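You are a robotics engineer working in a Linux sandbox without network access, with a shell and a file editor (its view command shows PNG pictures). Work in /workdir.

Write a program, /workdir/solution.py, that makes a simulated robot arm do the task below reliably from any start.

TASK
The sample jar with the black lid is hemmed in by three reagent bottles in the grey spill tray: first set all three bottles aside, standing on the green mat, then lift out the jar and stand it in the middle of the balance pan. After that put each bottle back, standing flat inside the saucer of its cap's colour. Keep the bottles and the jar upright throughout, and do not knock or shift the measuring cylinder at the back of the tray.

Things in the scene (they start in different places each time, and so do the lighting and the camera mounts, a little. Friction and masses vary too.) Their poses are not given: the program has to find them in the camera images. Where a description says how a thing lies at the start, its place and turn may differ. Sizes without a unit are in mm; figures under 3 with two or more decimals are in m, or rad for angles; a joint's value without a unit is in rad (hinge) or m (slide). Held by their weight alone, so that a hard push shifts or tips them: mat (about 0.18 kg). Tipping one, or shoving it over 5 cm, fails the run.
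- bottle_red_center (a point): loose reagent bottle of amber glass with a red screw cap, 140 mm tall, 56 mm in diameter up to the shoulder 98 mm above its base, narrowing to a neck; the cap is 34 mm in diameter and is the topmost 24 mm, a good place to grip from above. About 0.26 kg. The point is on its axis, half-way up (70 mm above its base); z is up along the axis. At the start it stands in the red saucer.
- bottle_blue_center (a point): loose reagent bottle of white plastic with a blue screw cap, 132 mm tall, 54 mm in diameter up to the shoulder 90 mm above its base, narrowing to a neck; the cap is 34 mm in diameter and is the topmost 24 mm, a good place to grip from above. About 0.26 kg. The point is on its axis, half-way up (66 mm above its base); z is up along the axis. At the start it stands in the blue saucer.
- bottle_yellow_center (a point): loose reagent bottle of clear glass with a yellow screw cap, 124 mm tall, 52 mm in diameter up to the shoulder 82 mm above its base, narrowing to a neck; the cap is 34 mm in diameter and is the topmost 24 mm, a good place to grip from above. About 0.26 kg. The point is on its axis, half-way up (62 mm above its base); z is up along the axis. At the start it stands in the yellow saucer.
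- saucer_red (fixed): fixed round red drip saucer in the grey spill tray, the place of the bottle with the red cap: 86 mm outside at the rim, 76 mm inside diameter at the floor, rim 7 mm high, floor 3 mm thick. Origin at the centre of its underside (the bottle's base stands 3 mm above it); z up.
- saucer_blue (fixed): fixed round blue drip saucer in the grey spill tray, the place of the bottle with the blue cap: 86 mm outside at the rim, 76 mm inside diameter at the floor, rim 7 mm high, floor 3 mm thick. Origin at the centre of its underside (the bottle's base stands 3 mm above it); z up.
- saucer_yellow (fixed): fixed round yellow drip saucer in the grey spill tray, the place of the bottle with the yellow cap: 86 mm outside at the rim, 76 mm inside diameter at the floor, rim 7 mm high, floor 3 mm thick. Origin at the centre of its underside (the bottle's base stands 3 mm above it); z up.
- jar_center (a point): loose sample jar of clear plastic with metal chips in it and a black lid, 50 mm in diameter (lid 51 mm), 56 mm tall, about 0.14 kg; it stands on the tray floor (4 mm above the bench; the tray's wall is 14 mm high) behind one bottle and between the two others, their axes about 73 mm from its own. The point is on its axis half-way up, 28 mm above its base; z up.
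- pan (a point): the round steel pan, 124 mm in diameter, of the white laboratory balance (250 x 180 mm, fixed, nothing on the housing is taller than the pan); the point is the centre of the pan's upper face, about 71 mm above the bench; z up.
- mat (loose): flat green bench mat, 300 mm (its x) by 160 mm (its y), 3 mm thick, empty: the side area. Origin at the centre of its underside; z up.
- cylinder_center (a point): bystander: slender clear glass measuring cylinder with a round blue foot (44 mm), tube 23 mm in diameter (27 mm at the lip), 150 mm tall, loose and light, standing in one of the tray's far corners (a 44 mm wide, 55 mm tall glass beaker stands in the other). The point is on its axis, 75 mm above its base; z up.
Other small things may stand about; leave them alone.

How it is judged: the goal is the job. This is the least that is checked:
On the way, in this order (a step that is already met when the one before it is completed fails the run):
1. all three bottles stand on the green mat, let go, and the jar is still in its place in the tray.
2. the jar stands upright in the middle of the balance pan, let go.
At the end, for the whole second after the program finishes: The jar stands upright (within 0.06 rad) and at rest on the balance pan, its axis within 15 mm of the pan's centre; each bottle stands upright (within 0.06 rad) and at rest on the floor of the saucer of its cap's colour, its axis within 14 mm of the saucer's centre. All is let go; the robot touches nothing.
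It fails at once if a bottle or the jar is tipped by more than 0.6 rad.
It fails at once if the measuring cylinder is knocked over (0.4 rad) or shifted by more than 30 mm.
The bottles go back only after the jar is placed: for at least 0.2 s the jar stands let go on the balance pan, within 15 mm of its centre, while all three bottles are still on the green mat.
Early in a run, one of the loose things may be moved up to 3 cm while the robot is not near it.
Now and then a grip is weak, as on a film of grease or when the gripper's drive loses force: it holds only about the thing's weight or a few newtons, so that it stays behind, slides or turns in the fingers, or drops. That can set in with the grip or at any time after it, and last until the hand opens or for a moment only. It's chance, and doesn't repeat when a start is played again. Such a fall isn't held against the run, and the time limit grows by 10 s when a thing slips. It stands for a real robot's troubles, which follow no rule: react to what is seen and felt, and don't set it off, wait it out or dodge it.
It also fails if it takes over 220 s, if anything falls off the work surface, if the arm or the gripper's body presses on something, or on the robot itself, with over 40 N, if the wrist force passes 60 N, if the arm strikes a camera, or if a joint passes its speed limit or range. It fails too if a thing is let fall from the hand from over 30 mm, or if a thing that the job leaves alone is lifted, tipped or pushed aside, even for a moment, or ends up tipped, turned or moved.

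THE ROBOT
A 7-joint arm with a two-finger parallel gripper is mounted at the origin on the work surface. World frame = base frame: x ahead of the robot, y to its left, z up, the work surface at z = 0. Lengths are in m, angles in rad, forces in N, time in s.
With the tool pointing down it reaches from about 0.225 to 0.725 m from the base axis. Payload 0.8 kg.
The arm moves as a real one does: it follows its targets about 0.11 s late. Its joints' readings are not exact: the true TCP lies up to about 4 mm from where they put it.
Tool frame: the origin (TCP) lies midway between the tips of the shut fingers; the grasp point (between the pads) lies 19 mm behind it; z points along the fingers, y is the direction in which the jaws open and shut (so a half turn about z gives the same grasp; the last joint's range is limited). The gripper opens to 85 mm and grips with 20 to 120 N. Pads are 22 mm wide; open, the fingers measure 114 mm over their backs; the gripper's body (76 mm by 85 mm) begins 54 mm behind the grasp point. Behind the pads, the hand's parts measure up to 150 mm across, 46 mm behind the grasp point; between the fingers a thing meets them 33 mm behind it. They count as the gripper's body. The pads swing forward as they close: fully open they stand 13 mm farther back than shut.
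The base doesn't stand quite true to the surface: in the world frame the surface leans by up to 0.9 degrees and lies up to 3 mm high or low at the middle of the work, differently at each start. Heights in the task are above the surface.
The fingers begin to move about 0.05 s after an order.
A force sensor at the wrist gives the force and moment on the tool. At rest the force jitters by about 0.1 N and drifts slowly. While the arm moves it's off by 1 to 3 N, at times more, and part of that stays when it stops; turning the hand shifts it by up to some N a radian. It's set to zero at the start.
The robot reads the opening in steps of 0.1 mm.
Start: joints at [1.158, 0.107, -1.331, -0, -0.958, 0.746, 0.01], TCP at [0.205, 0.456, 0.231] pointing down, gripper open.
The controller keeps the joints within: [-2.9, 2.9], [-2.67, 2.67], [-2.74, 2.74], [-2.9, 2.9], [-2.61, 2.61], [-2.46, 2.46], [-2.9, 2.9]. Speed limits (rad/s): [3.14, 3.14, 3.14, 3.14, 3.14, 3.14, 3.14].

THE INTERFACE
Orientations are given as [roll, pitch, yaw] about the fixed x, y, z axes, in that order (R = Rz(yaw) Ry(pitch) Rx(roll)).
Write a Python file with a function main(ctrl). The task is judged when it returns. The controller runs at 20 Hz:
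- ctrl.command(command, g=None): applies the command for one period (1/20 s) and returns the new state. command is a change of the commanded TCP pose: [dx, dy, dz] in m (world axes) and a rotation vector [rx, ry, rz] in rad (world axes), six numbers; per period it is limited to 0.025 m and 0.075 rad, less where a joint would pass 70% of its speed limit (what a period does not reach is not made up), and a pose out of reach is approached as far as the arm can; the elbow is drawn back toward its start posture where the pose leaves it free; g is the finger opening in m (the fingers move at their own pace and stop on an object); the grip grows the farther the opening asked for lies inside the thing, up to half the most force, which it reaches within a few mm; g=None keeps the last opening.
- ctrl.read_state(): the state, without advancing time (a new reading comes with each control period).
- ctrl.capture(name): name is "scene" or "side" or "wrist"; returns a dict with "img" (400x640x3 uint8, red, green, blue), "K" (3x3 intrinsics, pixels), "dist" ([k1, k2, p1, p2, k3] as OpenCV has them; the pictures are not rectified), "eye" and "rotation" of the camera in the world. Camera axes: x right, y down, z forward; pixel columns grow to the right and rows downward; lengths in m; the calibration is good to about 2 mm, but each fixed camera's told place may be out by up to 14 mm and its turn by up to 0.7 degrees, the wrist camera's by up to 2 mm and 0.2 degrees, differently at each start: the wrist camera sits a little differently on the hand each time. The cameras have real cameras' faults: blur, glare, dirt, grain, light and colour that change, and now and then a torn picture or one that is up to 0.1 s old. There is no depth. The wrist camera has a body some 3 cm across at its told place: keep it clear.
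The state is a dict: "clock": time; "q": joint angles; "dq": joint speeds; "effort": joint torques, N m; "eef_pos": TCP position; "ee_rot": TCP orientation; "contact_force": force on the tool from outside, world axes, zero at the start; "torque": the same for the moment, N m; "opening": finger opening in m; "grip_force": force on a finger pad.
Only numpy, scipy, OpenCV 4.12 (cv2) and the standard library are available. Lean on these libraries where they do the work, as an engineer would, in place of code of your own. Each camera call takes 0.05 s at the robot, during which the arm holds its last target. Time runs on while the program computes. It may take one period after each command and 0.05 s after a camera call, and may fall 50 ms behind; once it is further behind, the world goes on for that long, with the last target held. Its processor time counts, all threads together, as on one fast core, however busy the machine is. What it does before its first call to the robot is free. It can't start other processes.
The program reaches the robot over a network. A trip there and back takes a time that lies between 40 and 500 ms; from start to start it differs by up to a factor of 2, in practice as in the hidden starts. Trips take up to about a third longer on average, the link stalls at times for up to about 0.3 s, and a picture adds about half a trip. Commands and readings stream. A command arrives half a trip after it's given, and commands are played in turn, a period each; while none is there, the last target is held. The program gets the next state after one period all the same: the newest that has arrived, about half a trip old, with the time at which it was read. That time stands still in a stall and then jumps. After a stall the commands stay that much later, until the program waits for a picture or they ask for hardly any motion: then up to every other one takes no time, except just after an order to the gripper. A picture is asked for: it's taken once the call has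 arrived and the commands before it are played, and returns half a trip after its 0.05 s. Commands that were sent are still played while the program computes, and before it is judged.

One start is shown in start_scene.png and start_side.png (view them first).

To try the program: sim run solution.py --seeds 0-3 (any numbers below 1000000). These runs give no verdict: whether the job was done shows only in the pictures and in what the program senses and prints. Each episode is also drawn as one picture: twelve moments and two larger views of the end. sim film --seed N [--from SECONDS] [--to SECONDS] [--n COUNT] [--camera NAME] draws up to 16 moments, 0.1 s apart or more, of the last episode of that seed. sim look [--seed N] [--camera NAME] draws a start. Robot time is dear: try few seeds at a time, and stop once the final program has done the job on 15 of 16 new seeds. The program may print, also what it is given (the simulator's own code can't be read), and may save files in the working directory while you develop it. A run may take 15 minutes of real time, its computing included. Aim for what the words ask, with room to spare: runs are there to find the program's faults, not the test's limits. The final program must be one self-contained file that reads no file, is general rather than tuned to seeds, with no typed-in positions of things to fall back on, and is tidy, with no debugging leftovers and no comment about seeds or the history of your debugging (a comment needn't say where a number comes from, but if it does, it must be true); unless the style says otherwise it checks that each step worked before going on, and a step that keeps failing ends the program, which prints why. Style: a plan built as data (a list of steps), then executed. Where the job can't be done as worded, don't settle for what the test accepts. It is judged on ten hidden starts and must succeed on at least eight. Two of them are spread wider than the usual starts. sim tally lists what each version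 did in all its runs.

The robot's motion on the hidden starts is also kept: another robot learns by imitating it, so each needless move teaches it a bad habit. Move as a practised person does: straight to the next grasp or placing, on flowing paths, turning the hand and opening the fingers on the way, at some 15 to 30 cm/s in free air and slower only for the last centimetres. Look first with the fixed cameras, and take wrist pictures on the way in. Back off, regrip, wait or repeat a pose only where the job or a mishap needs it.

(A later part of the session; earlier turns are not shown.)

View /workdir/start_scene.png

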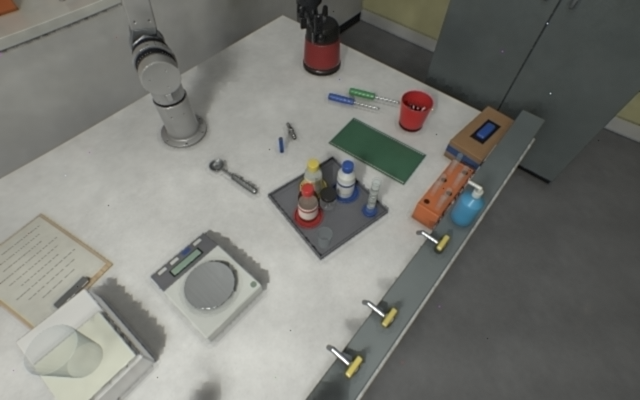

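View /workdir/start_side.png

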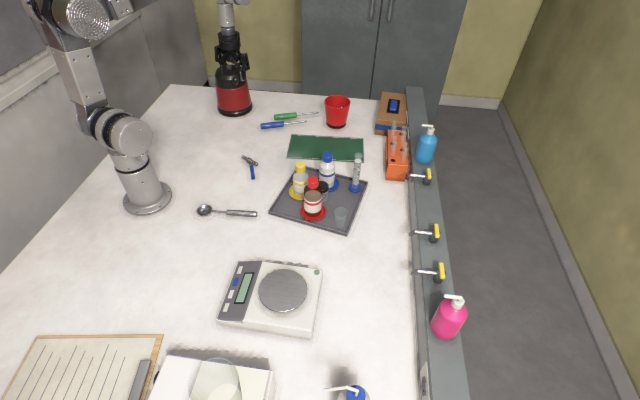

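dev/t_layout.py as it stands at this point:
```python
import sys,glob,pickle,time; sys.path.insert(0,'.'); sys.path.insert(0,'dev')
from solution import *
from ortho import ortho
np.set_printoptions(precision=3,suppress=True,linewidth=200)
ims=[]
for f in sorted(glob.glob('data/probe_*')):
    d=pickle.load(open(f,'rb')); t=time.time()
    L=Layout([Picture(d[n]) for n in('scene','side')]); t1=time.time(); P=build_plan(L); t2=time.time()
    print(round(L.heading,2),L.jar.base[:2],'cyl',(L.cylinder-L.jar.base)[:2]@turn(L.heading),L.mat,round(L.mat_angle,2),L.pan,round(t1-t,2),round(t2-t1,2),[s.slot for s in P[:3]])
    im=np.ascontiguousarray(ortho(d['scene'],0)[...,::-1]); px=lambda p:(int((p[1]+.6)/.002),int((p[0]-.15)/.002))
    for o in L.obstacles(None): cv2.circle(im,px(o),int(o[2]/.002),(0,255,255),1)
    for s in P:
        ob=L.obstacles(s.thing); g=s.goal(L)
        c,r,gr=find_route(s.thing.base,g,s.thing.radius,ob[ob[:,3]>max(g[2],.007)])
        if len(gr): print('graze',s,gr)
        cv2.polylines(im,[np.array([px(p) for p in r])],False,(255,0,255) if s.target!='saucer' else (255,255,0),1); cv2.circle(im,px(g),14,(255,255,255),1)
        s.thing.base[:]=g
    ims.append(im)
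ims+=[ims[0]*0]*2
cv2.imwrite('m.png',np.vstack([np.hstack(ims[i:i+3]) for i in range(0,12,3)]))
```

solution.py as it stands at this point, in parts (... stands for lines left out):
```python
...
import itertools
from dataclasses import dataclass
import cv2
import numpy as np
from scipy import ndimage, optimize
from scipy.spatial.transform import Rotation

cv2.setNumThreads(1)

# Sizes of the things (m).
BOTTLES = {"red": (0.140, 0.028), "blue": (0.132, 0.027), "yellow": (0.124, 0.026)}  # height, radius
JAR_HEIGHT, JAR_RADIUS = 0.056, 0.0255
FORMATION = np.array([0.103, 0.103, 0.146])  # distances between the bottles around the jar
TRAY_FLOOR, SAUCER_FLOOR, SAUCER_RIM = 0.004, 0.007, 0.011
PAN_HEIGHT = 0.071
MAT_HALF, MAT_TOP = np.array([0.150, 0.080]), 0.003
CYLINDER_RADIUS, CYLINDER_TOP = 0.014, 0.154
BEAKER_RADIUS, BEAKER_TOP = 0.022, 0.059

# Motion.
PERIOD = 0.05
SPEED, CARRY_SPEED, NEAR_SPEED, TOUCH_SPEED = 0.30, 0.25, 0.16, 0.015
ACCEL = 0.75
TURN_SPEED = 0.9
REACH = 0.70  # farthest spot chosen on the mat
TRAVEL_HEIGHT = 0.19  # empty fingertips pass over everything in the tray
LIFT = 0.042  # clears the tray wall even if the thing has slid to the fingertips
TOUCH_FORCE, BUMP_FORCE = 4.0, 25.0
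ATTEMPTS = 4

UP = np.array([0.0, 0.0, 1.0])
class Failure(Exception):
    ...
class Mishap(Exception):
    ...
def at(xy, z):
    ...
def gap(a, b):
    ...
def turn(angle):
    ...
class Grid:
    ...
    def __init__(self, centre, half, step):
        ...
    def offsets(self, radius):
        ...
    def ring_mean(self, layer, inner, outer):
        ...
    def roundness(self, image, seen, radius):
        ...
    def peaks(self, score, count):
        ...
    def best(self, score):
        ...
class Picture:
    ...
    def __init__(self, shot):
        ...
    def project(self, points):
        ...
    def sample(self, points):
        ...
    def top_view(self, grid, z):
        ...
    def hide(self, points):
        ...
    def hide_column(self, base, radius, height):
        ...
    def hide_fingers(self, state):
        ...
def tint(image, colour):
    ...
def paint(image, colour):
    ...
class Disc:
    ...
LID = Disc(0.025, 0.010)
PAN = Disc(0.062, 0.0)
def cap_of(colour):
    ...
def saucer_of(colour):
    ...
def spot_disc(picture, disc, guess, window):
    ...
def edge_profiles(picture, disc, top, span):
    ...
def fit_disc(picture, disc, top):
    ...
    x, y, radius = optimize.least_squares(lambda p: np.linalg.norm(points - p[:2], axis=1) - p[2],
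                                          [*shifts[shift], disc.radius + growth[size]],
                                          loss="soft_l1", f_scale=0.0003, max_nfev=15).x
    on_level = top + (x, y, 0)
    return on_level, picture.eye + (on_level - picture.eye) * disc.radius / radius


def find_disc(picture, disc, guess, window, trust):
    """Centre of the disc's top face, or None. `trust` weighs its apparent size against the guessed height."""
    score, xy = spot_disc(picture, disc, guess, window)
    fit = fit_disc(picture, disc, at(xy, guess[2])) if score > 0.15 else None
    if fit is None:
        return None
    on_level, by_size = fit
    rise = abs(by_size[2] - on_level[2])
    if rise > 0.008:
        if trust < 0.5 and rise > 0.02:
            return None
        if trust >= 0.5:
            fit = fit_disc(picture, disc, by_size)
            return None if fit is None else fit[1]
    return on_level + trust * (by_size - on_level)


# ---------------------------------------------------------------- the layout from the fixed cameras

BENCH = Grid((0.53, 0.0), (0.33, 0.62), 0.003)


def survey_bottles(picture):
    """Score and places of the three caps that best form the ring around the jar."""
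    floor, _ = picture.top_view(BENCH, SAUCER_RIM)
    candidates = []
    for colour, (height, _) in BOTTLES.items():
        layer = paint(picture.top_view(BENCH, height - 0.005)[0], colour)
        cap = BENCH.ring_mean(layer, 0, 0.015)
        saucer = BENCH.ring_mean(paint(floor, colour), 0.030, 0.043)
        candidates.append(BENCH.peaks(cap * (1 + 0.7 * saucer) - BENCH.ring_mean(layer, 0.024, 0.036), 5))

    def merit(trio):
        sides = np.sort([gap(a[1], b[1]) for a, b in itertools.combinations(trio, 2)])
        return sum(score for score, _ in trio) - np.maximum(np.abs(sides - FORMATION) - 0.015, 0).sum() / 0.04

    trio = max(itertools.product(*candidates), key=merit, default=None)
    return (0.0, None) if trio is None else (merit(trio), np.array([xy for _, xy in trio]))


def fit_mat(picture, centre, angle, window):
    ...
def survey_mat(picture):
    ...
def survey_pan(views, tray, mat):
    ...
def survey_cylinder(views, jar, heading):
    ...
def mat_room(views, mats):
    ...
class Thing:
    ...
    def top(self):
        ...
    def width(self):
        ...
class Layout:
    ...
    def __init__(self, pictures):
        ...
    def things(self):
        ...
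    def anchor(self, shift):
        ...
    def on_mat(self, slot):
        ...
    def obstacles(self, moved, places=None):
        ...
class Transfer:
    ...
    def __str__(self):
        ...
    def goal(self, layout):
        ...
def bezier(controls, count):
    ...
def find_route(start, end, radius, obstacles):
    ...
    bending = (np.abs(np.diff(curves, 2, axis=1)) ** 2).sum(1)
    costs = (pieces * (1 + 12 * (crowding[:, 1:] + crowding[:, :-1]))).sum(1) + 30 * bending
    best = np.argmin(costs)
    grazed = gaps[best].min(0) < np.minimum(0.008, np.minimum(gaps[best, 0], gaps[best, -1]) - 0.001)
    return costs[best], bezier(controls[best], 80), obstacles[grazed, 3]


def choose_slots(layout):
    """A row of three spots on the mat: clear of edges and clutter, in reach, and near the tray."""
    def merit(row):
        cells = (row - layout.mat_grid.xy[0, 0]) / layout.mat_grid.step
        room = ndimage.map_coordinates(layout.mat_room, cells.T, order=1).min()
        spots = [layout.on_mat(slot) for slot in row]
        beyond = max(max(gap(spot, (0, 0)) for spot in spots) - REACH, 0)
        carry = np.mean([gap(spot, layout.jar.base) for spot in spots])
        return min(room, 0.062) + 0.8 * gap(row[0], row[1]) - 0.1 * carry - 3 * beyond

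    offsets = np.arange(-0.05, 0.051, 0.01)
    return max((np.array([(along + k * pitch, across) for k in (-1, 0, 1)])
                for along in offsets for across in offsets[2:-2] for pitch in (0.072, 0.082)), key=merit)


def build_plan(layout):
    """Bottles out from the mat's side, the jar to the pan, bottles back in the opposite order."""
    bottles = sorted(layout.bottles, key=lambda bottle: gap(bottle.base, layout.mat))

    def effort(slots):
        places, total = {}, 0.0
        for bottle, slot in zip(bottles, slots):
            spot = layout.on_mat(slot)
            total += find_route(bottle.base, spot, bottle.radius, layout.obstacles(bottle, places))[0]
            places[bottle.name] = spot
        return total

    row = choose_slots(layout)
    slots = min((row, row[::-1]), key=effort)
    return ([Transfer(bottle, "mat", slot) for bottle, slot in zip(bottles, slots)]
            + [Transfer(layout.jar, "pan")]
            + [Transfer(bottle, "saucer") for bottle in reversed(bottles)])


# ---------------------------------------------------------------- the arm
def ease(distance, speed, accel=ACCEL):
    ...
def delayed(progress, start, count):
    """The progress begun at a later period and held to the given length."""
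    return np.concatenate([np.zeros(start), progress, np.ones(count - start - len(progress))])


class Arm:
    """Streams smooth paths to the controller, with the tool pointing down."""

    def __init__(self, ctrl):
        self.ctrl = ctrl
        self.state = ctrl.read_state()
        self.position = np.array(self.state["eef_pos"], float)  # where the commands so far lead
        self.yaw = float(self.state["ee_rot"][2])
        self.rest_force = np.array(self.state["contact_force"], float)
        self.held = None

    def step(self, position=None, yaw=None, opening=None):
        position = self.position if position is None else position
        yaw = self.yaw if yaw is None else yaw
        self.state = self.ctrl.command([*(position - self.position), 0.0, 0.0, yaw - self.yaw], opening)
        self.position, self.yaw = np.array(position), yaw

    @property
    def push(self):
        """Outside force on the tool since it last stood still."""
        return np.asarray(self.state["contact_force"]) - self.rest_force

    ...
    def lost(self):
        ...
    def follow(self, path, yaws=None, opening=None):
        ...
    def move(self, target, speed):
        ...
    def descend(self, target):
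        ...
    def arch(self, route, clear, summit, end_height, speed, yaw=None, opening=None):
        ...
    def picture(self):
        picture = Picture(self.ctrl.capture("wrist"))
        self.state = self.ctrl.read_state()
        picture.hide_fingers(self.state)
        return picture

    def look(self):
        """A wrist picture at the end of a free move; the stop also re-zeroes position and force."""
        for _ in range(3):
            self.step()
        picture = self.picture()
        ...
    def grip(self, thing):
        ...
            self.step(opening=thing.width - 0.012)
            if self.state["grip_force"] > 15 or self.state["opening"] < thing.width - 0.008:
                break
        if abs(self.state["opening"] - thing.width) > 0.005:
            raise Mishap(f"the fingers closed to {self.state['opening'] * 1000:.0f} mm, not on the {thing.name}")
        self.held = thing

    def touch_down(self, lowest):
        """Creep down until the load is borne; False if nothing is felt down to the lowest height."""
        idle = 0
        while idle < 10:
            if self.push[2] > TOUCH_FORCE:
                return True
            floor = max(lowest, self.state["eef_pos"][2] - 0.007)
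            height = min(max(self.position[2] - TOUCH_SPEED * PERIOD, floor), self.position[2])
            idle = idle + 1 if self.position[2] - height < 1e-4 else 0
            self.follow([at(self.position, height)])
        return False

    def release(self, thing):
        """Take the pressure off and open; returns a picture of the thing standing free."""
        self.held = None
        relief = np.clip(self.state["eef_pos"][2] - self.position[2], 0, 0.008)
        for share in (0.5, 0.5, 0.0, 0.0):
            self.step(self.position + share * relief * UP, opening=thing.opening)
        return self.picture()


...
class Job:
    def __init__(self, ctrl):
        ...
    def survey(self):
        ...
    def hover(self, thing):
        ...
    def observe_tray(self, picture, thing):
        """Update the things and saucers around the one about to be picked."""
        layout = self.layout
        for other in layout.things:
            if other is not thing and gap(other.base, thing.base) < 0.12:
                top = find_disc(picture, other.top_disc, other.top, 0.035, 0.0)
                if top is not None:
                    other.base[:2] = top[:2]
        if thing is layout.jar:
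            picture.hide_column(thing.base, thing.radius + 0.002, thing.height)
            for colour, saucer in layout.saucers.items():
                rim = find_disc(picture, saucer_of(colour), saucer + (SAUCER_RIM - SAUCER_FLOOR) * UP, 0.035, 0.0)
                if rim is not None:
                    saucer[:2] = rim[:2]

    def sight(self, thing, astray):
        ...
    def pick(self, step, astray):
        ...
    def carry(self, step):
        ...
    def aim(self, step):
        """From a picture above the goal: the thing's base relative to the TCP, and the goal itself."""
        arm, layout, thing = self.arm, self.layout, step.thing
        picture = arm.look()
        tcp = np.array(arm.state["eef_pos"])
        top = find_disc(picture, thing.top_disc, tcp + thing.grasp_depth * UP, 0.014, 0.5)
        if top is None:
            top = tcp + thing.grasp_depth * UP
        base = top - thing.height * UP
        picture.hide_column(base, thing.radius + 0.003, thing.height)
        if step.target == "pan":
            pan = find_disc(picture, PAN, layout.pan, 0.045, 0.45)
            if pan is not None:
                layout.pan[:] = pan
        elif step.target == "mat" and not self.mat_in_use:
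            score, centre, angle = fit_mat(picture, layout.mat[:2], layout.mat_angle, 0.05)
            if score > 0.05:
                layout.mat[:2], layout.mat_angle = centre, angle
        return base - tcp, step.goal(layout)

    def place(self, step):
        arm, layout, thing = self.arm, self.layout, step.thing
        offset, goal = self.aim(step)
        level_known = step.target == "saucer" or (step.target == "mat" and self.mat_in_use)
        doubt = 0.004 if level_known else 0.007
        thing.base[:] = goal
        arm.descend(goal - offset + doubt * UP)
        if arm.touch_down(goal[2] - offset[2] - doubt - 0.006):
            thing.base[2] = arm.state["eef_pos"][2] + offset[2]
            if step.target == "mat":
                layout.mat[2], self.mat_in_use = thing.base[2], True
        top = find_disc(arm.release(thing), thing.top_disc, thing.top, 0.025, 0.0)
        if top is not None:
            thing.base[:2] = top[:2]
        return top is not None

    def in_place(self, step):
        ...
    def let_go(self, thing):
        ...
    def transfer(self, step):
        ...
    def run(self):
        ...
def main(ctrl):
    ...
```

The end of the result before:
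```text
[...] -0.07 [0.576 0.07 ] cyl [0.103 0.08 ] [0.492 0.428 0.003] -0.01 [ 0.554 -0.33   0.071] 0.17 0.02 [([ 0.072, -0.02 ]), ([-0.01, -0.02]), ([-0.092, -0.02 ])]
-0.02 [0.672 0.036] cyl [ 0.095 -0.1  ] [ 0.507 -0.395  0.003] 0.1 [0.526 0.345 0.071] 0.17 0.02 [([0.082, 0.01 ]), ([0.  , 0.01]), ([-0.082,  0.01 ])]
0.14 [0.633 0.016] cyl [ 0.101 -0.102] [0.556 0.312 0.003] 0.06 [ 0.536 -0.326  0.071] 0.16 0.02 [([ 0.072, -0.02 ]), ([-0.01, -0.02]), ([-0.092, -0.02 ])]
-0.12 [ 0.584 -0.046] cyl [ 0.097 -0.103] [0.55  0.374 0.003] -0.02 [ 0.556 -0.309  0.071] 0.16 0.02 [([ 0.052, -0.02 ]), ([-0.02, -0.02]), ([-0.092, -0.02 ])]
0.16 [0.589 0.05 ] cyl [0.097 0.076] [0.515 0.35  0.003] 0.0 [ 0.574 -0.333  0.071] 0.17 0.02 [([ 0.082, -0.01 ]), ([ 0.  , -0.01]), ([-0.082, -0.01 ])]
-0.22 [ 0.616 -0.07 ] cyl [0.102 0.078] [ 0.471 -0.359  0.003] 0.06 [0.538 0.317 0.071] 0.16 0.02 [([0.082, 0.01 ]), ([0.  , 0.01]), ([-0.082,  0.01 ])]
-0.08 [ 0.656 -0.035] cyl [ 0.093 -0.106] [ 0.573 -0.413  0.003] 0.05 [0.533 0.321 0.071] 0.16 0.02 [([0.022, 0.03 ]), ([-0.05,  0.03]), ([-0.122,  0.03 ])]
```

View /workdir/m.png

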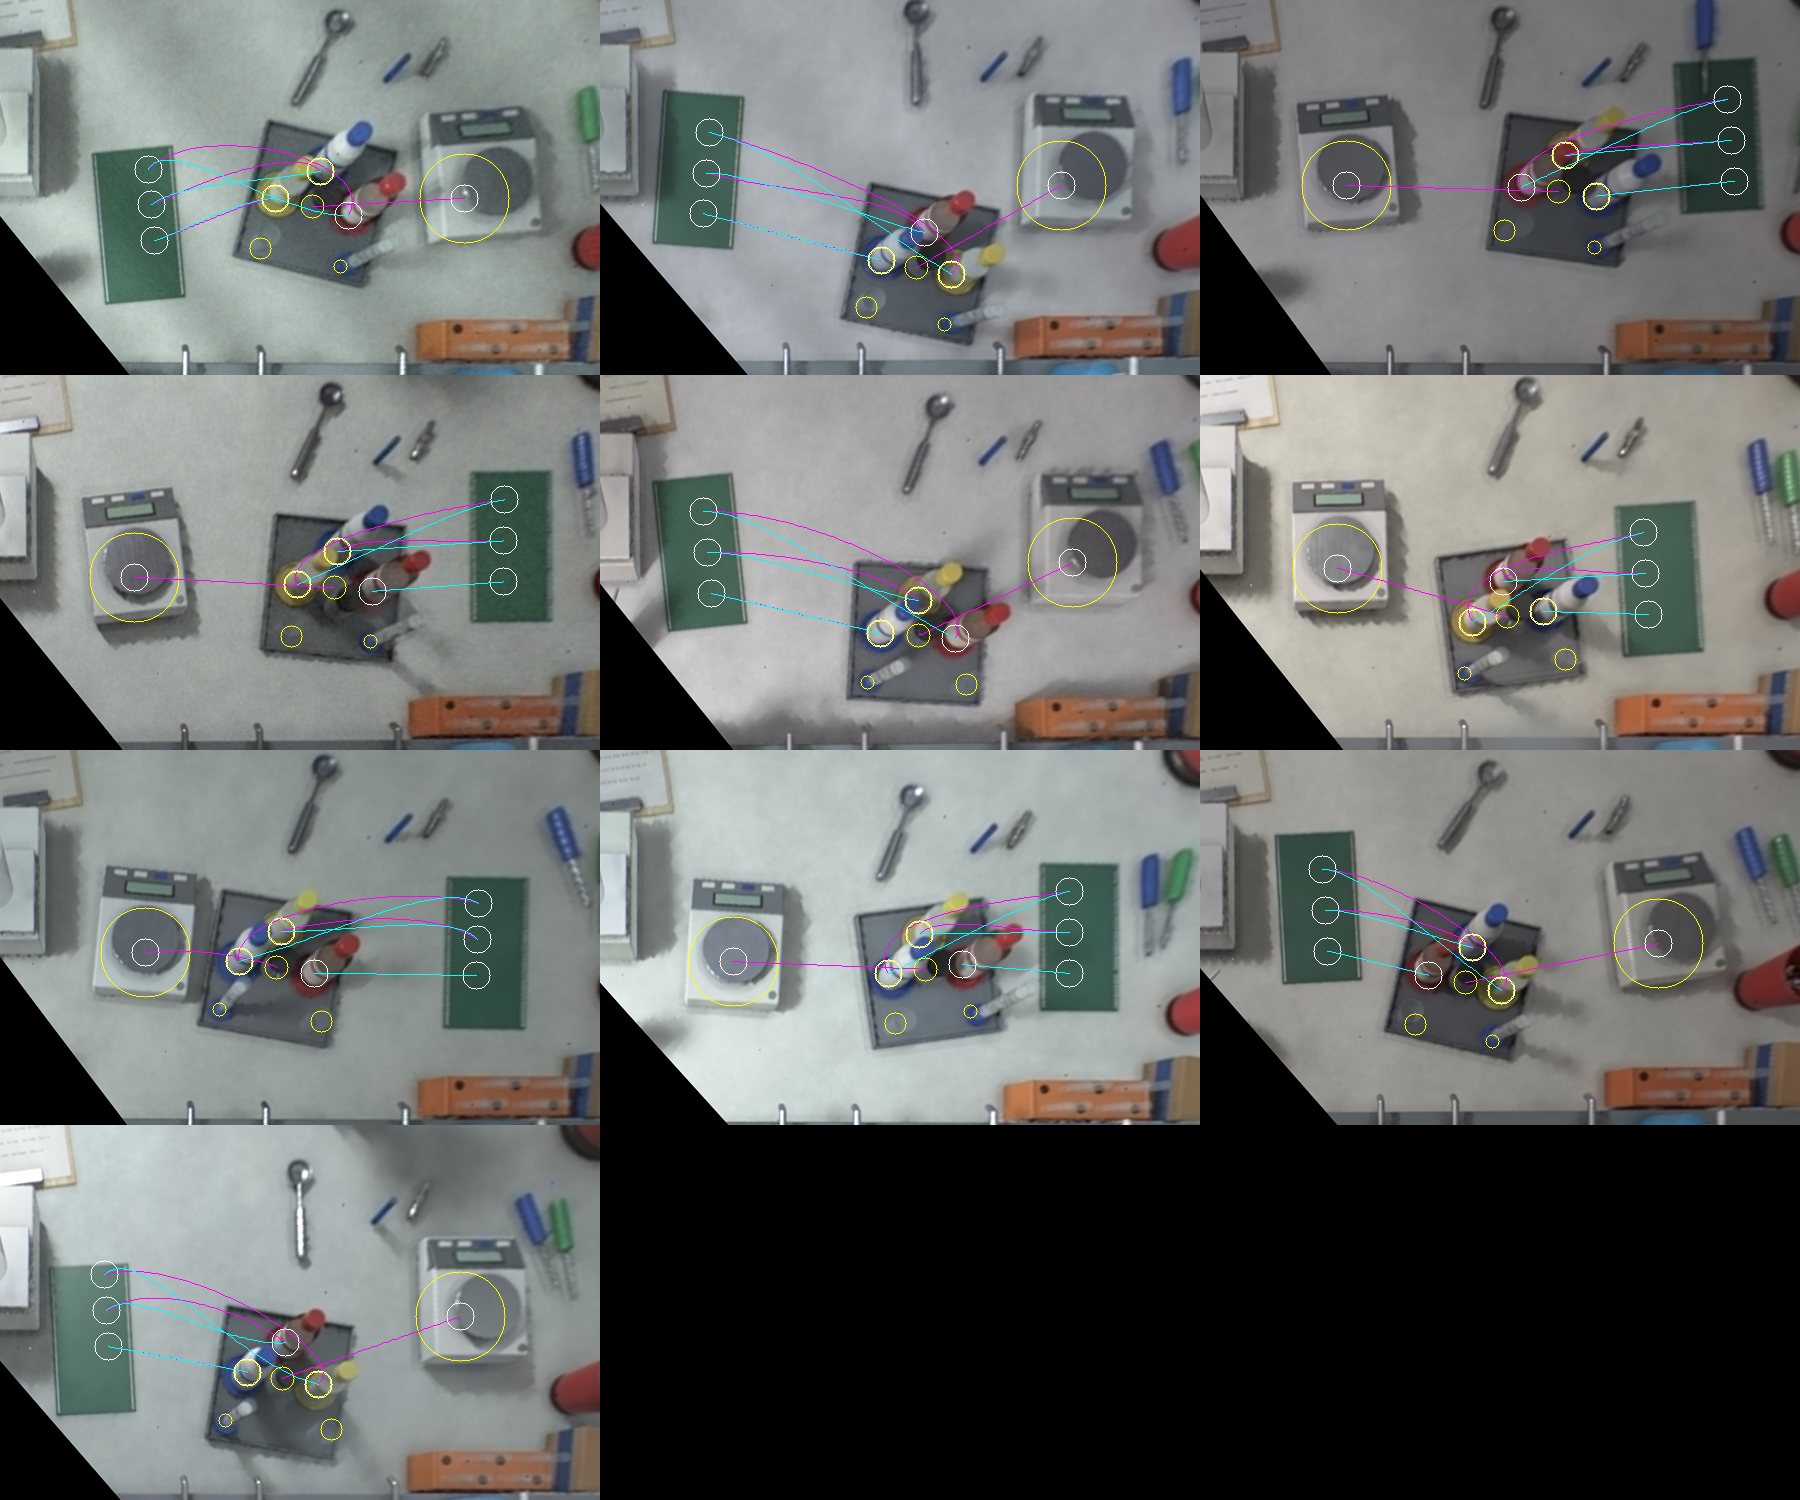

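```bash
cd /workdir; cat > dev/patch2.py <<'E'
s=open('solution.py').read()
def rep(a,b):
    global s
    assert s.count(a)==1,a
    s=s.replace(a,b)
a=s.index('def choose_slots'); b=s.index('def build_plan')
s=s[:a]+'''def choose_slots(layout):
    """Three spots on the mat, in a row or a zigzag: clear of edges and clutter, in reach, and near the tray."""
    patterns = [np.array([(-pitch, zig), (0, -zig), (pitch, zig)])
                for pitch, zig in ((0.082, 0), (0.074, 0), (0.05, 0.028), (0.05, -0.028))]
    slots = np.array([pattern + offset for pattern in patterns
                      for offset in Grid((0, 0), (0.07, 0.03), 0.005).xy.reshape(-1, 2)])
    cells = (slots - layout.mat_grid.xy[0, 0]) / layout.mat_grid.step
    room = ndimage.map_coordinates(layout.mat_room, np.moveaxis(cells, -1, 0), order=1).min(1)
    spots = slots @ turn(layout.mat_angle).T + layout.mat[:2]
    beyond = np.maximum(np.linalg.norm(spots, axis=-1).max(1) - REACH, 0)
    carry = np.linalg.norm(spots - layout.jar.base[:2], axis=-1).mean(1)
    spacing = np.linalg.norm(slots[:, 0] - slots[:, 1], axis=-1)
    return slots[np.argmax(np.minimum(room, 0.062) + 0.8 * spacing - 0.1 * carry - 3 * beyond)]


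'''+s[b:]
rep('''    row = choose_slots(layout)
    slots = min((row, row[::-1]), key=effort)
''','''    slots = min(itertools.permutations(choose_slots(layout)), key=effort)
''')
rep("REACH = 0.70 ","REACH = 0.705 ")
a=s.index('def find_disc'); b=s.index('# ---------------------------------------------------------------- the layout')
s=s[:a]+'''def find_disc(picture, disc, guess, window, trust=0.0):
    """Centre of the disc's top face, or None. `trust` weighs its apparent size against the guessed height."""
    score, xy = spot_disc(picture, disc, guess, window)
    fit = fit_disc(picture, disc, at(xy, guess[2])) if score > 0.15 else None
    if fit is not None and trust > 0.5 and abs(fit[1][2] - guess[2]) > 0.008:
        fit = fit_disc(picture, disc, fit[1])
    if fit is None or abs(fit[1][2] - fit[0][2]) > 0.018:
        return None
    on_level, by_size = fit
    return on_level + trust * (by_size - on_level)


def search_disc(picture, disc, guesses, window, trust):
    """The first find among several guesses, or None."""
    finds = (find_disc(picture, disc, guess, window, trust) for guess in guesses)
    return next((top for top in finds if top is not None), None)


'''+s[b:]
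rep("other.top, 0.035, 0.0)","other.top, 0.035)")
rep("saucer + (SAUCER_RIM - SAUCER_FLOOR) * UP, 0.035, 0.0)","saucer + SAUCER_DEPTH * UP, 0.035)")
rep("TRAY_FLOOR, SAUCER_FLOOR, SAUCER_RIM = 0.004, 0.007, 0.011","TRAY_FLOOR, SAUCER_FLOOR, SAUCER_DEPTH = 0.004, 0.007, 0.004")
rep("BENCH, SAUCER_RIM)","BENCH, SAUCER_FLOOR + SAUCER_DEPTH)")
rep("thing.top, 0.025, 0.0)","thing.top, 0.025)")
a=s.index('    def sight'); b=s.index('    def pick')
s=s[:a]+'''    def anchor(self, picture, bottle):
        """The first wrist picture ties the layout to the hand, by the saucer if it shows, else by the cap."""
        for disc, guess in ((saucer_of(bottle.top_disc.colour), bottle.base + SAUCER_DEPTH * UP),
                            (bottle.top_disc, bottle.top)):
            found = find_disc(picture, disc, guess, 0.05, 0.7 if disc.depth == 0 else 0.4)
            if found is not None:
                return self.layout.anchor(found - guess)

    def sight(self, thing, astray):
        """Hover over the thing and measure it. One that has gone astray may stand on any level."""
        self.hover(thing)
        picture = self.arm.look()
        if not self.layout.anchored:
            self.anchor(picture, thing)
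        top = find_disc(picture, thing.top_disc, thing.top, 0.055, 0.6 if astray else 0.1)
        if top is None:
            levels = (TRAY_FLOOR, PAN_HEIGHT, 0.05, 0.025) if thing is self.layout.jar else (TRAY_FLOOR,)
            top = search_disc(picture, thing.top_disc, [at(thing.base, z + thing.height) for z in levels], 0.13, 0.6)
        if top is None:
            raise Mishap(f"the {thing.name} is not to be seen standing where it was expected")
        thing.base[:] = top - thing.height * UP
        return picture

'''+s[b:]
rep('''        top = find_disc(picture, thing.top_disc, tcp + thing.grasp_depth * UP, 0.014, 0.5)
''','''        guesses = [tcp + (thing.grasp_depth - slid) * UP for slid in (0.0, 0.015)]
        top = search_disc(picture, thing.top_disc, guesses, 0.018, 0.6)
''')
open('solution.py','w').write(s)
E
python3 dev/patch2.py; python3 dev/t_layout.py | sed 's/array//g' | cut -c70-
cat > dev/tail.py <<'E'


# ---- development logging
import pickle as _pk, time as _tm
_LOG={'steps':[],'pics':[],'finds':[],'events':[]}
class _Ctrl:
    def __init__(s,c): s.c=c
    def read_state(s): return s.c.read_state()
    def command(s,cmd,g=None):
        st=s.c.command(cmd,g); _LOG['steps'].append((np.array(cmd),g,st,_JOB[0].arm.position+cmd[:3])); return st
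    def capture(s,n):
        c=s.c.capture(n); _LOG['pics'].append((n,c,s.c.read_state())); return c
_fd=find_disc
def find_disc(picture,disc,guess,window,trust=0.0):
    r=_fd(picture,disc,guess,window,trust)
    _LOG['finds'].append((len(_LOG['pics'])-1,(disc.radius,disc.depth,disc.colour),guess.copy(),window,trust,None if r is None else r.copy())); return r
_JOB=[]
def _wrap(cls,name):
    f=getattr(cls,name)
    def w(self,*a,**k):
        r=f(self,*a,**k); arm=_JOB[0].arm
        _LOG['events'].append((name,arm.state['clock'],len(_LOG['steps']),pickle_safe(r),arm.push.copy(),np.array(arm.state['eef_pos']),arm.position.copy())); return r
    setattr(cls,name,w)
def pickle_safe(r):
    import copy
    return copy.deepcopy(r) if isinstance(r,(tuple,bool)) else None
for c,n in ((Arm,'touch_down'),(Arm,'grip'),(Arm,'descend'),(Job,'aim'),(Job,'in_place'),(Arm,'look')): _wrap(c,n)
_ji=Job.__init__
def _init(self,c): _ji(self,c); _JOB.append(self)
Job.__init__=_init
_main=main
def main(ctrl):
    try: _main(_Ctrl(ctrl))
    finally:
        f='/workdir/data/run_%d.pkl'%(_tm.time()*1000%1e9); print(f); _pk.dump(_LOG,open(f,'wb'))
E
cat > dev/go.sh <<'E'
cd /workdir; cat solution.py dev/tail.py $2 > dev/logged.py; sim run dev/logged.py --seeds $1
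E
cat > dev/rep.py <<'E'
import sys,pickle,cv2,numpy as np
np.set_printoptions(precision=1,suppress=True,linewidth=200)
L=pickle.load(open(sys.argv[1],'rb'))
ev=[]
for i,d,g,w,t,r in L['finds']:
    ev.append((L['pics'][i][2]['clock']+1e-4,'   pic%d %s r%.0f guess %s -> %s'%(i,d[2],d[0]*1000,g*1000,None if r is None else (r-g)*1000)))
for n,t,k,r,push,pos,cmd in L['events']:
    if n=='aim': ev.append((t+2e-4,'aim offset %s goal %s'%(r[0]*1000,r[1]*1000)))
    elif n!='descend': ev.append((t,'%s %s push %s pos %s err %s'%(n,r,push,pos*1000,(pos-cmd)*1000)))
for t,s in sorted(ev,key=lambda e:e[0]): print('%.2f'%t,s)
ims=[]
for i,(n,c,s) in enumerate(L['pics']):
    if n=='wrist':
        im=cv2.resize(c['img'],(320,200),interpolation=cv2.INTER_AREA); cv2.putText(im,str(i),(4,16),0,.6,(0,255,0),2); ims.append(im)
while len(ims)%6: ims.append(ims[0]*0)
cv2.imwrite('m.png',np.vstack([np.hstack(ims[i:i+6]) for i in range(0,len(ims),6)])[...,::-1])
E
bash dev/go.sh 4; python3 dev/rep.py $(ls -t data/run_* | head -1)
```

View /workdir/m.png

```text
546 0.329 0.071] 0.19 0.04 [([-0.01 , -0.028]), ([0.04 , 0.028]), ([-0.06 ,  0.028])]
.521 0.323 0.071] 0.16 0.04 [([0.082, 0.015]), ([0.   , 0.015]), ([-0.082,  0.015])]
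1 -0.307  0.071] 0.16 0.04 [([0.045, 0.028]), ([ 0.095, -0.028]), ([-0.005, -0.028])]
54 -0.33   0.071] 0.17 0.04 [([ 0.077, -0.015]), ([-0.005, -0.015]), ([-0.087, -0.015])]
.526 0.345 0.071] 0.17 0.04 [([0.087, 0.015]), ([0.005, 0.015]), ([-0.077,  0.015])]
36 -0.326  0.071] 0.17 0.04 [([ 0.077, -0.015]), ([-0.005, -0.015]), ([-0.087, -0.015])]
 0.556 -0.309  0.071] 0.17 0.04 [([ 0.059, -0.02 ]), ([-0.015, -0.02 ]), ([-0.089, -0.02 ])]
-0.333  0.071] 0.17 0.04 [([ 0.087, -0.015]), ([ 0.005, -0.015]), ([-0.077, -0.015])]
0.538 0.317 0.071] 0.17 0.04 [([0.087, 0.015]), ([-0.077,  0.015]), ([0.005, 0.015])]
 [0.533 0.321 0.071] 0.17 0.04 [([-0.035, -0.028]), ([0.015, 0.028]), ([-0.085,  0.028])]
seed 4: ran (60.33 s, 0.28 s of it while the program computed)
  peaks (forces smoothed over 0.04 s; joint_speed as a share of its limit): {'wrist_N': 10.8, 'joint_speed': 0.36}
  printed:
      9.2 s  blue bottle to the mat: done
     16.9 s  red bottle to the mat: done
     25.1 s  yellow bottle to the mat: done
     32.9 s  jar to the pan: done
     42.5 s  yellow bottle to the saucer: done
     50.5 s  red bottle to the saucer: done
     58.3 s  blue bottle to the saucer: done
    Job done.
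    /workdir/data/run_219613232.pkl
seed 4 drawn, picture: /workdir/pics/film_13_4.png
1 run
3.72 look None push [0. 0. 0.] pos [672.  -35.9 178. ] err [0. 0. 0.]
3.72    pic2 blue r43 guess [671.  -37.5  11. ] -> [10.3 -6.4  0.7]
3.72    pic2 blue r16 guess [681.3 -43.9 139.7] -> [ 2.8  1.2 -0.1]
3.72    pic2 red r16 guess [625.8  41.6 147.7] -> None
3.72    pic2 None r25 guess [694.8  26.6  60.7] -> [1.2 1.  0. ]
4.87 grip None push [ 1.2  0.9 -1.5] pos [685.  -43.  113.8] err [ 0.9 -0.3  1.1]
7.33 look None push [0. 0. 0.] pos [ 588.1 -403.9  152.7] err [0.2 0.3 1. ]
7.33    pic3 blue r16 guess [ 588.1 -403.9  179.7] -> [-2.2  0.5 -2.5]
7.33 aim offset [  -2.2    0.5 -107.5] goal [ 607.7 -408.4    3.7]
8.73 touch_down True push [-0.6  0.7  5. ] pos [ 611.1 -409.4  111.6] err [ 1.2 -0.4  6.7]
9.16 in_place None push [-0.5 -0.2  3.5] pos [ 610.5 -409.8  110.9] err [ 0.5 -0.8 -0.7]
9.16    pic4 blue r16 guess [ 607.7 -408.4  136.1] -> [ 2.3 -0.2  0. ]
11.57 look None push [0. 0. 0.] pos [626.6  41.  185. ] err [ 0.4 -0.3  1.1]
11.58    pic5 red r16 guess [625.8  41.6 147.7] -> [ 2.8 -1.  -0.5]
11.58    pic5 yellow r16 guess [708.3  97.1 131.7] -> [4.1 2.2 0. ]
11.58    pic5 None r25 guess [696.   27.7  60.7] -> [-0.   1.2  0. ]
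12.54 grip None push [-0.2  0.   2.8] pos [628.9  40.4 119.4] err [ 0.3 -0.2 -0.8]
15.24 look None push [0. 0. 0.] pos [ 525.5 -401.8  158.8] err [-0.2  0.2 -0.1]
15.24    pic6 red r16 guess [ 525.5 -401.8  185.8] -> [-2.3  1.5 -1.4]
15.24 aim offset [  -2.3    1.5 -114.4] goal [ 526.  -402.1    4.1]
16.39 touch_down True push [-1.   1.6  7.9] pos [ 528.1 -403.7  117.7] err [-0.2 -0.1  4.2]
16.87 in_place None push [0.1 0.9 3.9] pos [ 528.3 -404.2  115.5] err [ 0.1 -0.6 -2.2]
16.87    pic7 red r16 guess [ 526.  -402.1  143.2] -> [ 2.1 -1.3  0. ]
19.62 look None push [0. 0. 0.] pos [713.3  99.4 168.3] err [0.4 0.  0.8]
19.62    pic8 yellow r16 guess [712.4  99.3 131.7] -> [ 0.3  0.1 -0.2]
19.62    pic8 None r25 guess [696.   28.8  60.7] -> [ 0.8 -0.1  0. ]
20.57 grip None push [ 0.7 -0.6 -1. ] pos [713.5  98.8 103.5] err [ 0.7 -0.6 -1. ]
23.85 look None push [0. 0. 0.] pos [ 444.  -395.2  142.1] err [-0.1  0.3 -0.1]
23.85    pic9 yellow r16 guess [ 444.  -395.2  169.1] -> [-1.8  1.  -0.4]
23.85 aim offset [ -1.8   1.  -97.4] goal [ 444.2 -395.9    3.2]
24.65 touch_down True push [0.2 1.6 6.2] pos [ 446.2 -398.   102.7] err [ 0.2 -1.1  2.6]
25.07 in_place None push [ 0.3 -0.1  2.9] pos [ 446.1 -397.9  100.7] err [ 0.1 -1.  -2.1]
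25.08    pic10 yellow r16 guess [ 444.2 -395.9  129.3] -> [ 1.7 -1.4  0. ]
27.78 look None push [0. 0. 0.] pos [697.   27.8 149.8] err [ 0.1 -0.5 -0.1]
27.78    pic11 None r25 guess [696.7  28.7  60.7] -> [-0.7 -0.5 -0.5]
27.78    pic11 red r43 guess [625.8  41.6  11.2] -> [-0.   0.2  0. ]
27.78    pic11 blue r43 guess [681.3 -43.9  11.7] -> [0.1 0.1 0. ]
27.78    pic11 yellow r43 guess [708.3  97.1  11.5] -> [4.1 1.6 0. ]
29.13 grip None push [-1.5 -1.5 14.1] pos [695.8  28.   25.5] err [-0.2 -0.2 -1.8]
31.43 look None push [0. 0. 0.] pos [531.1 316.1 136.9] err [-0.1 -0.   0.1]
31.43    pic12 None r25 guess [531.1 316.1 169.9] -> [-0.   0.6  1.9]
31.43    pic12 None r62 guess [531.3 316.1  71.7] -> [ 4.5  1.5 -2.9]
31.43 aim offset [ -0.    0.6 -21.1] goal [535.7 317.6  68.8]
32.42 touch_down True push [-1.  -0.2  5.5] pos [536.2 317.3  93.3] err [0.4 0.2 4. ]
32.86 in_place None push [-0.3 -0.   2.7] pos [536.1 317.2  91.3] err [ 0.3  0.2 -2.1]
32.86    pic13 None r25 guess [535.7 317.6 128.3] -> [1.6 0.4 0. ]
36.33 look None push [0. 0. 0.] pos [ 446.6 -396.1  163.5] err [ 0.4  0.6 -0.4]
36.33    pic14 yellow r16 guess [ 445.9 -397.3  129.3] -> [ 0.2 -0.5 -0.1]
37.27 grip None push [-1.5  1.7 15. ] pos [ 445.7 -398.7  101.1] err [-0.4 -0.9 -1.1]
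40.58 look None push [0. 0. 0.] pos [711.1  98.2 145.5] err [-0.7 -0.3 -0.5]
40.58    pic15 yellow r16 guess [711.1  98.2 172.5] -> [-3.6  2.7 -2.4]
40.58 aim offset [ -3.6   2.7 -99.4] goal [712.4  98.8   7.5]
42.08 touch_down True push [-1.5  0.1  5. ] pos [716.9  95.8 102. ] err [ 0.9 -0.3  5.1]
42.53 in_place None push [-0.2  0.8  2.3] pos [716.2  95.8 100.1] err [ 0.2 -0.3 -2. ]
42.53    pic16 yellow r16 guess [712.4  98.8 126.6] -> [ 3.2 -1.8  0. ]
45.21 look None push [0. 0. 0.] pos [ 528.5 -403.8  179.8] err [ 0.2 -0.2  0.8]
45.21    pic17 red r16 guess [ 528.  -403.5  143.2] -> [ 0.5 -0.7  0.1]
46.16 grip None push [0.1 0.2 1. ] pos [ 528.7 -404.7  115.6] err [ 0.1 -0.6 -0.7]
48.87 look None push [0. 0. 0.] pos [624.9  39.6 161. ] err [-0.4 -1.1 -0.6]
48.87    pic18 red r16 guess [624.9  39.6 188. ] -> [-0.7  1.1 -0.7]
48.87 aim offset [  -0.7    1.1 -113.7] goal [625.8  41.9   7.2]
50.07 touch_down True push [-0.9  0.2  5.7] pos [627.3  41.8 119. ] err [0.9 1.  4.5]
50.49 in_place None push [0.1 0.5 4.1] pos [627.4  41.9 117.6] err [ 0.9  1.1 -1.4]
50.49    pic19 red r16 guess [625.8  41.9 145.3] -> [2. 1. 0.]
52.90 look None push [0. 0. 0.] pos [ 610.8 -407.8  172.2] err [0.4 0.4 0.6]
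52.90    pic20 blue r16 guess [ 610.  -408.7  136.1] -> [ 0.4 -0.6  0.1]
53.87 grip None push [-1.3  0.4  5.3] pos [ 610.6 -409.5  108.8] err [ 0.3 -0.2 -0.3]
56.19 look None push [0. 0. 0.] pos [680.6 -43.8 153.7] err [-0.4 -0.  -0.5]
56.19    pic21 blue r16 guess [680.6 -43.8 180.7] -> [-1.1  0.4  0.1]
56.19 aim offset [  -1.1    0.4 -104.9] goal [681.4 -43.8   7.7]
57.74 touch_down True push [-1.   0.2  6.1] pos [683.5 -43.8 111. ] err [1.1 0.5 5.8]
58.29 in_place None push [-0.1 -0.2  3.6] pos [682.4 -43.7 108.8] err [-0.1  0.5 -2.2]
58.29    pic22 blue r16 guess [681.4 -43.8 138.1] -> [1.8 1.  0. ]
```

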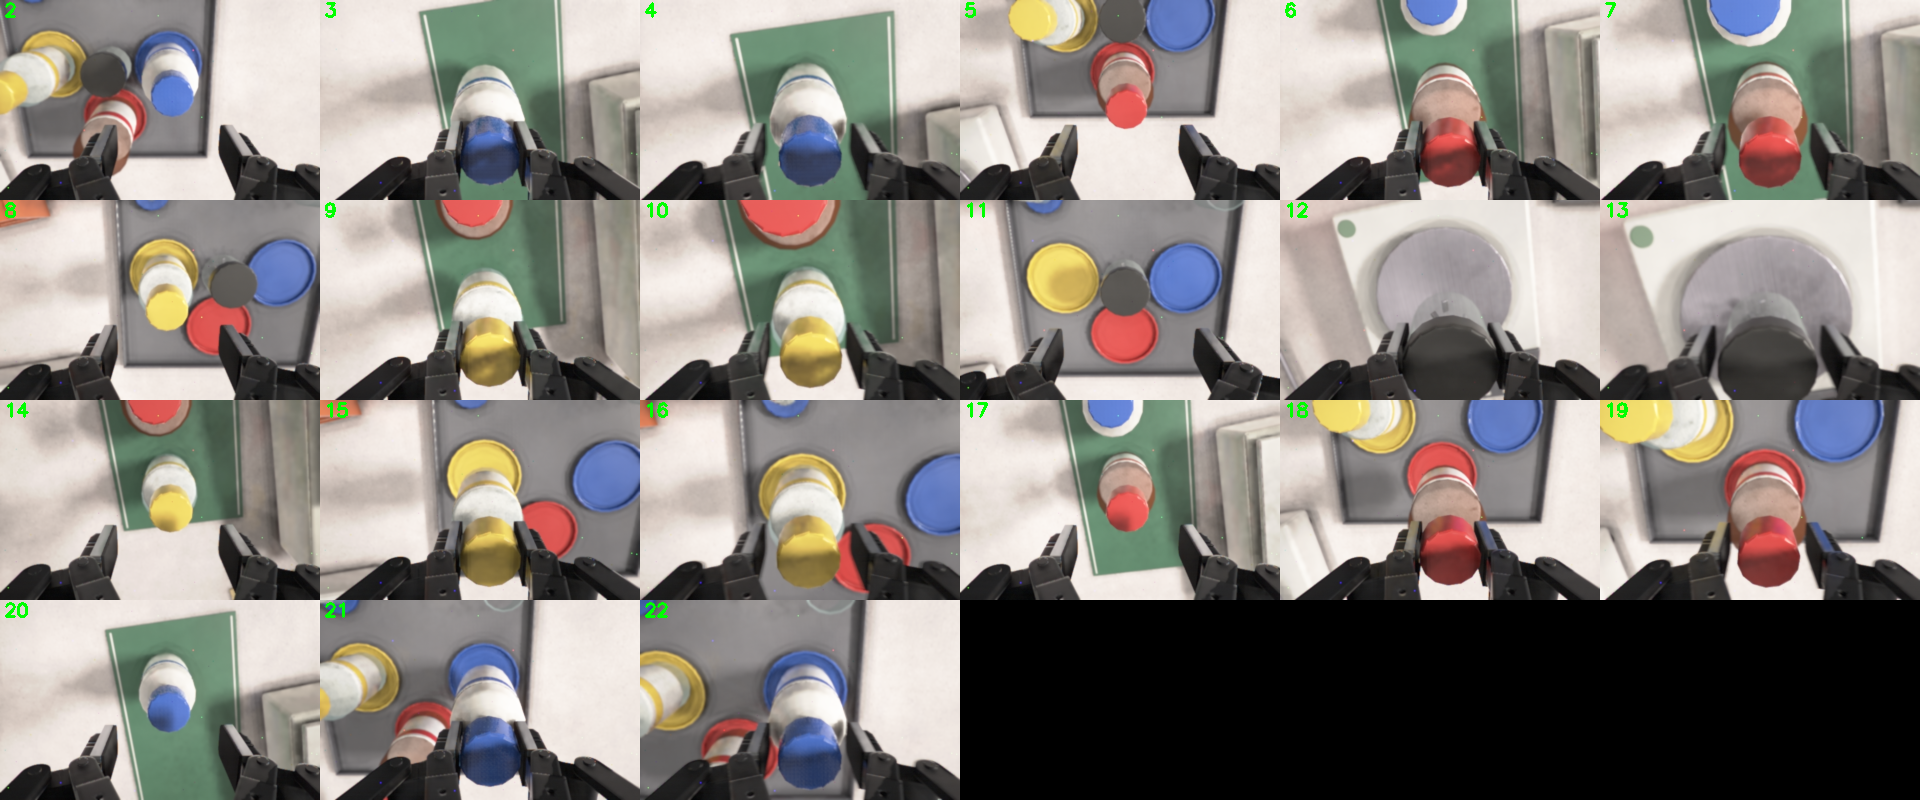

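View /workdir/pics/film_13_4.png

```bash
cd /workdir; cat > dev/patch3.py <<'E'
s=open('solution.py').read()
def rep(a,b):
    global s
    assert s.count(a)==1,a
    s=s.replace(a,b)
rep('''        self.held = None

    def step(''','''        self.held = None
        self.mounts = []  # the wrist camera's place in the tool frame, picture by picture

    def step(''')
rep('''        picture.hide_fingers(self.state)
        return picture
''','''        picture.hide_fingers(self.state)
        self.mounts.append(self.tool.inv().apply(picture.eye - self.state["eef_pos"]))
        return picture

    def tcp_in(self, picture):
        """Where the TCP was at the instant of the latest picture."""
        return picture.eye - self.tool.apply(np.median(self.mounts, axis=0))
''')
rep('''    @property
    def push(self):''','''    @property
    def tool(self):
        return Rotation.from_euler("xyz", self.state["ee_rot"])

    @property
    def push(self):''')
rep('tcp = np.array(arm.state["eef_pos"])','tcp = arm.tcp_in(picture)')
rep("4.0, 25.0","4.0, 30.0")
open('solution.py','w').write(s)
E
python3 dev/patch3.py; bash dev/go.sh 5-8
```

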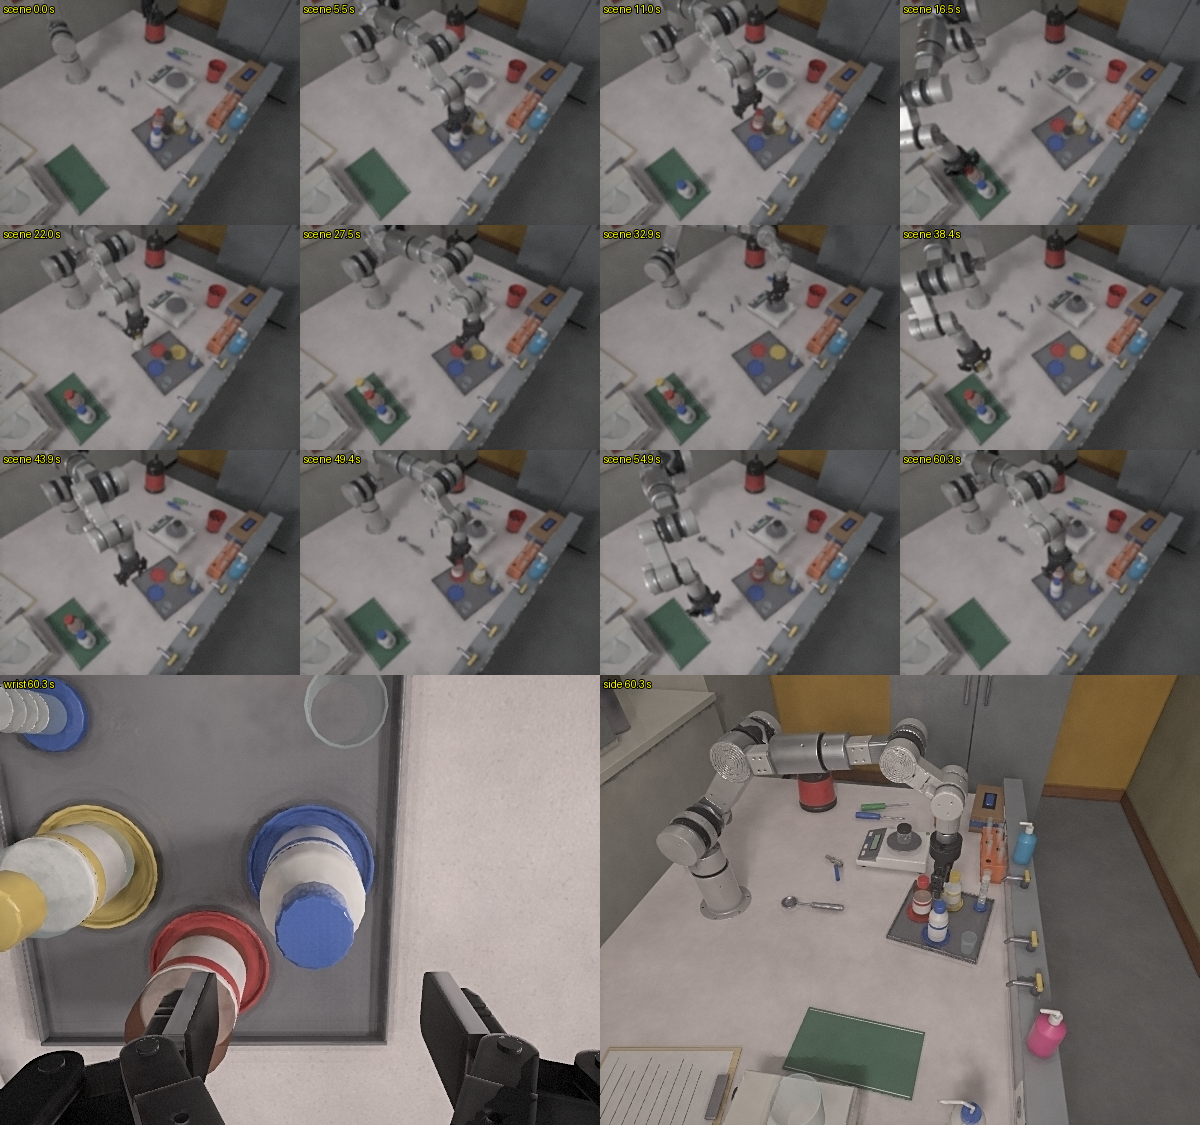

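```text
seed 5: ran (60.27 s, 0.33 s of it while the program computed)
  peaks (forces smoothed over 0.04 s; joint_speed as a share of its limit): {'wrist_N': 12.85, 'joint_speed': 0.26}
  printed:
      8.8 s  red bottle to the mat: done
     16.4 s  blue bottle to the mat: done
     24.6 s  yellow bottle to the mat: done
     33.6 s  jar to the pan: done
     43.3 s  yellow bottle to the saucer: done
     51.0 s  blue bottle to the saucer: done
     58.2 s  red bottle to the saucer: done
    Job done.
    /workdir/data/run_219689435.pkl
seed 6: ran (63.69 s, 0.37 s of it while the program computed)
  peaks (forces smoothed over 0.04 s; joint_speed as a share of its limit): {'wrist_N': 12.27, 'joint_speed': 0.3}
  printed:
      9.6 s  blue bottle to the mat: done
     17.8 s  yellow bottle to the mat: done
     26.3 s  red bottle to the mat: done
     35.0 s  jar to the pan: done
     45.0 s  red bottle to the saucer: done
     53.8 s  yellow bottle to the saucer: done
     61.6 s  blue bottle to the saucer: done
    Job done.
    /workdir/data/run_219688755.pkl
seed 7: ran (52.18 s, 0.27 s of it while the program computed)
  peaks (forces smoothed over 0.04 s; joint_speed as a share of its limit): {'wrist_N': 10.88, 'joint_speed': 0.21}
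  printed:
      7.5 s  blue bottle to the mat: done
     13.6 s  yellow bottle to the mat: done
     20.5 s  red bottle to the mat: done
     28.5 s  jar to the pan: done
     36.9 s  red bottle to the saucer: done
     43.6 s  yellow bottle to the saucer: done
     50.1 s  blue bottle to the saucer: done
    Job done.
    /workdir/data/run_219682073.pkl
seed 8: ran (61.9 s, 0.38 s of it while the program computed)
  peaks (forces smoothed over 0.04 s; joint_speed as a share of its limit): {'wrist_N': 11.49, 'joint_speed': 0.3}
  printed:
      8.5 s  red bottle to the mat: done
     15.7 s  yellow bottle to the mat: done
     23.7 s  blue bottle to the mat: done
    jar to the pan: the jar slipped out of the fingers
     36.4 s  jar to the pan: done
     45.3 s  blue bottle to the saucer: done
     52.7 s  yellow bottle to the saucer: done
     59.7 s  red bottle to the saucer: done
    Job done.
    /workdir/data/run_219701403.pkl
seed 5 drawn, picture: /workdir/pics/film_17_5.png
seed 6 drawn, picture: /workdir/pics/film_17_6.png
seed 7 drawn, picture: /workdir/pics/film_17_7.png
seed 8 drawn, picture: /workdir/pics/film_17_8.png
4 run
```

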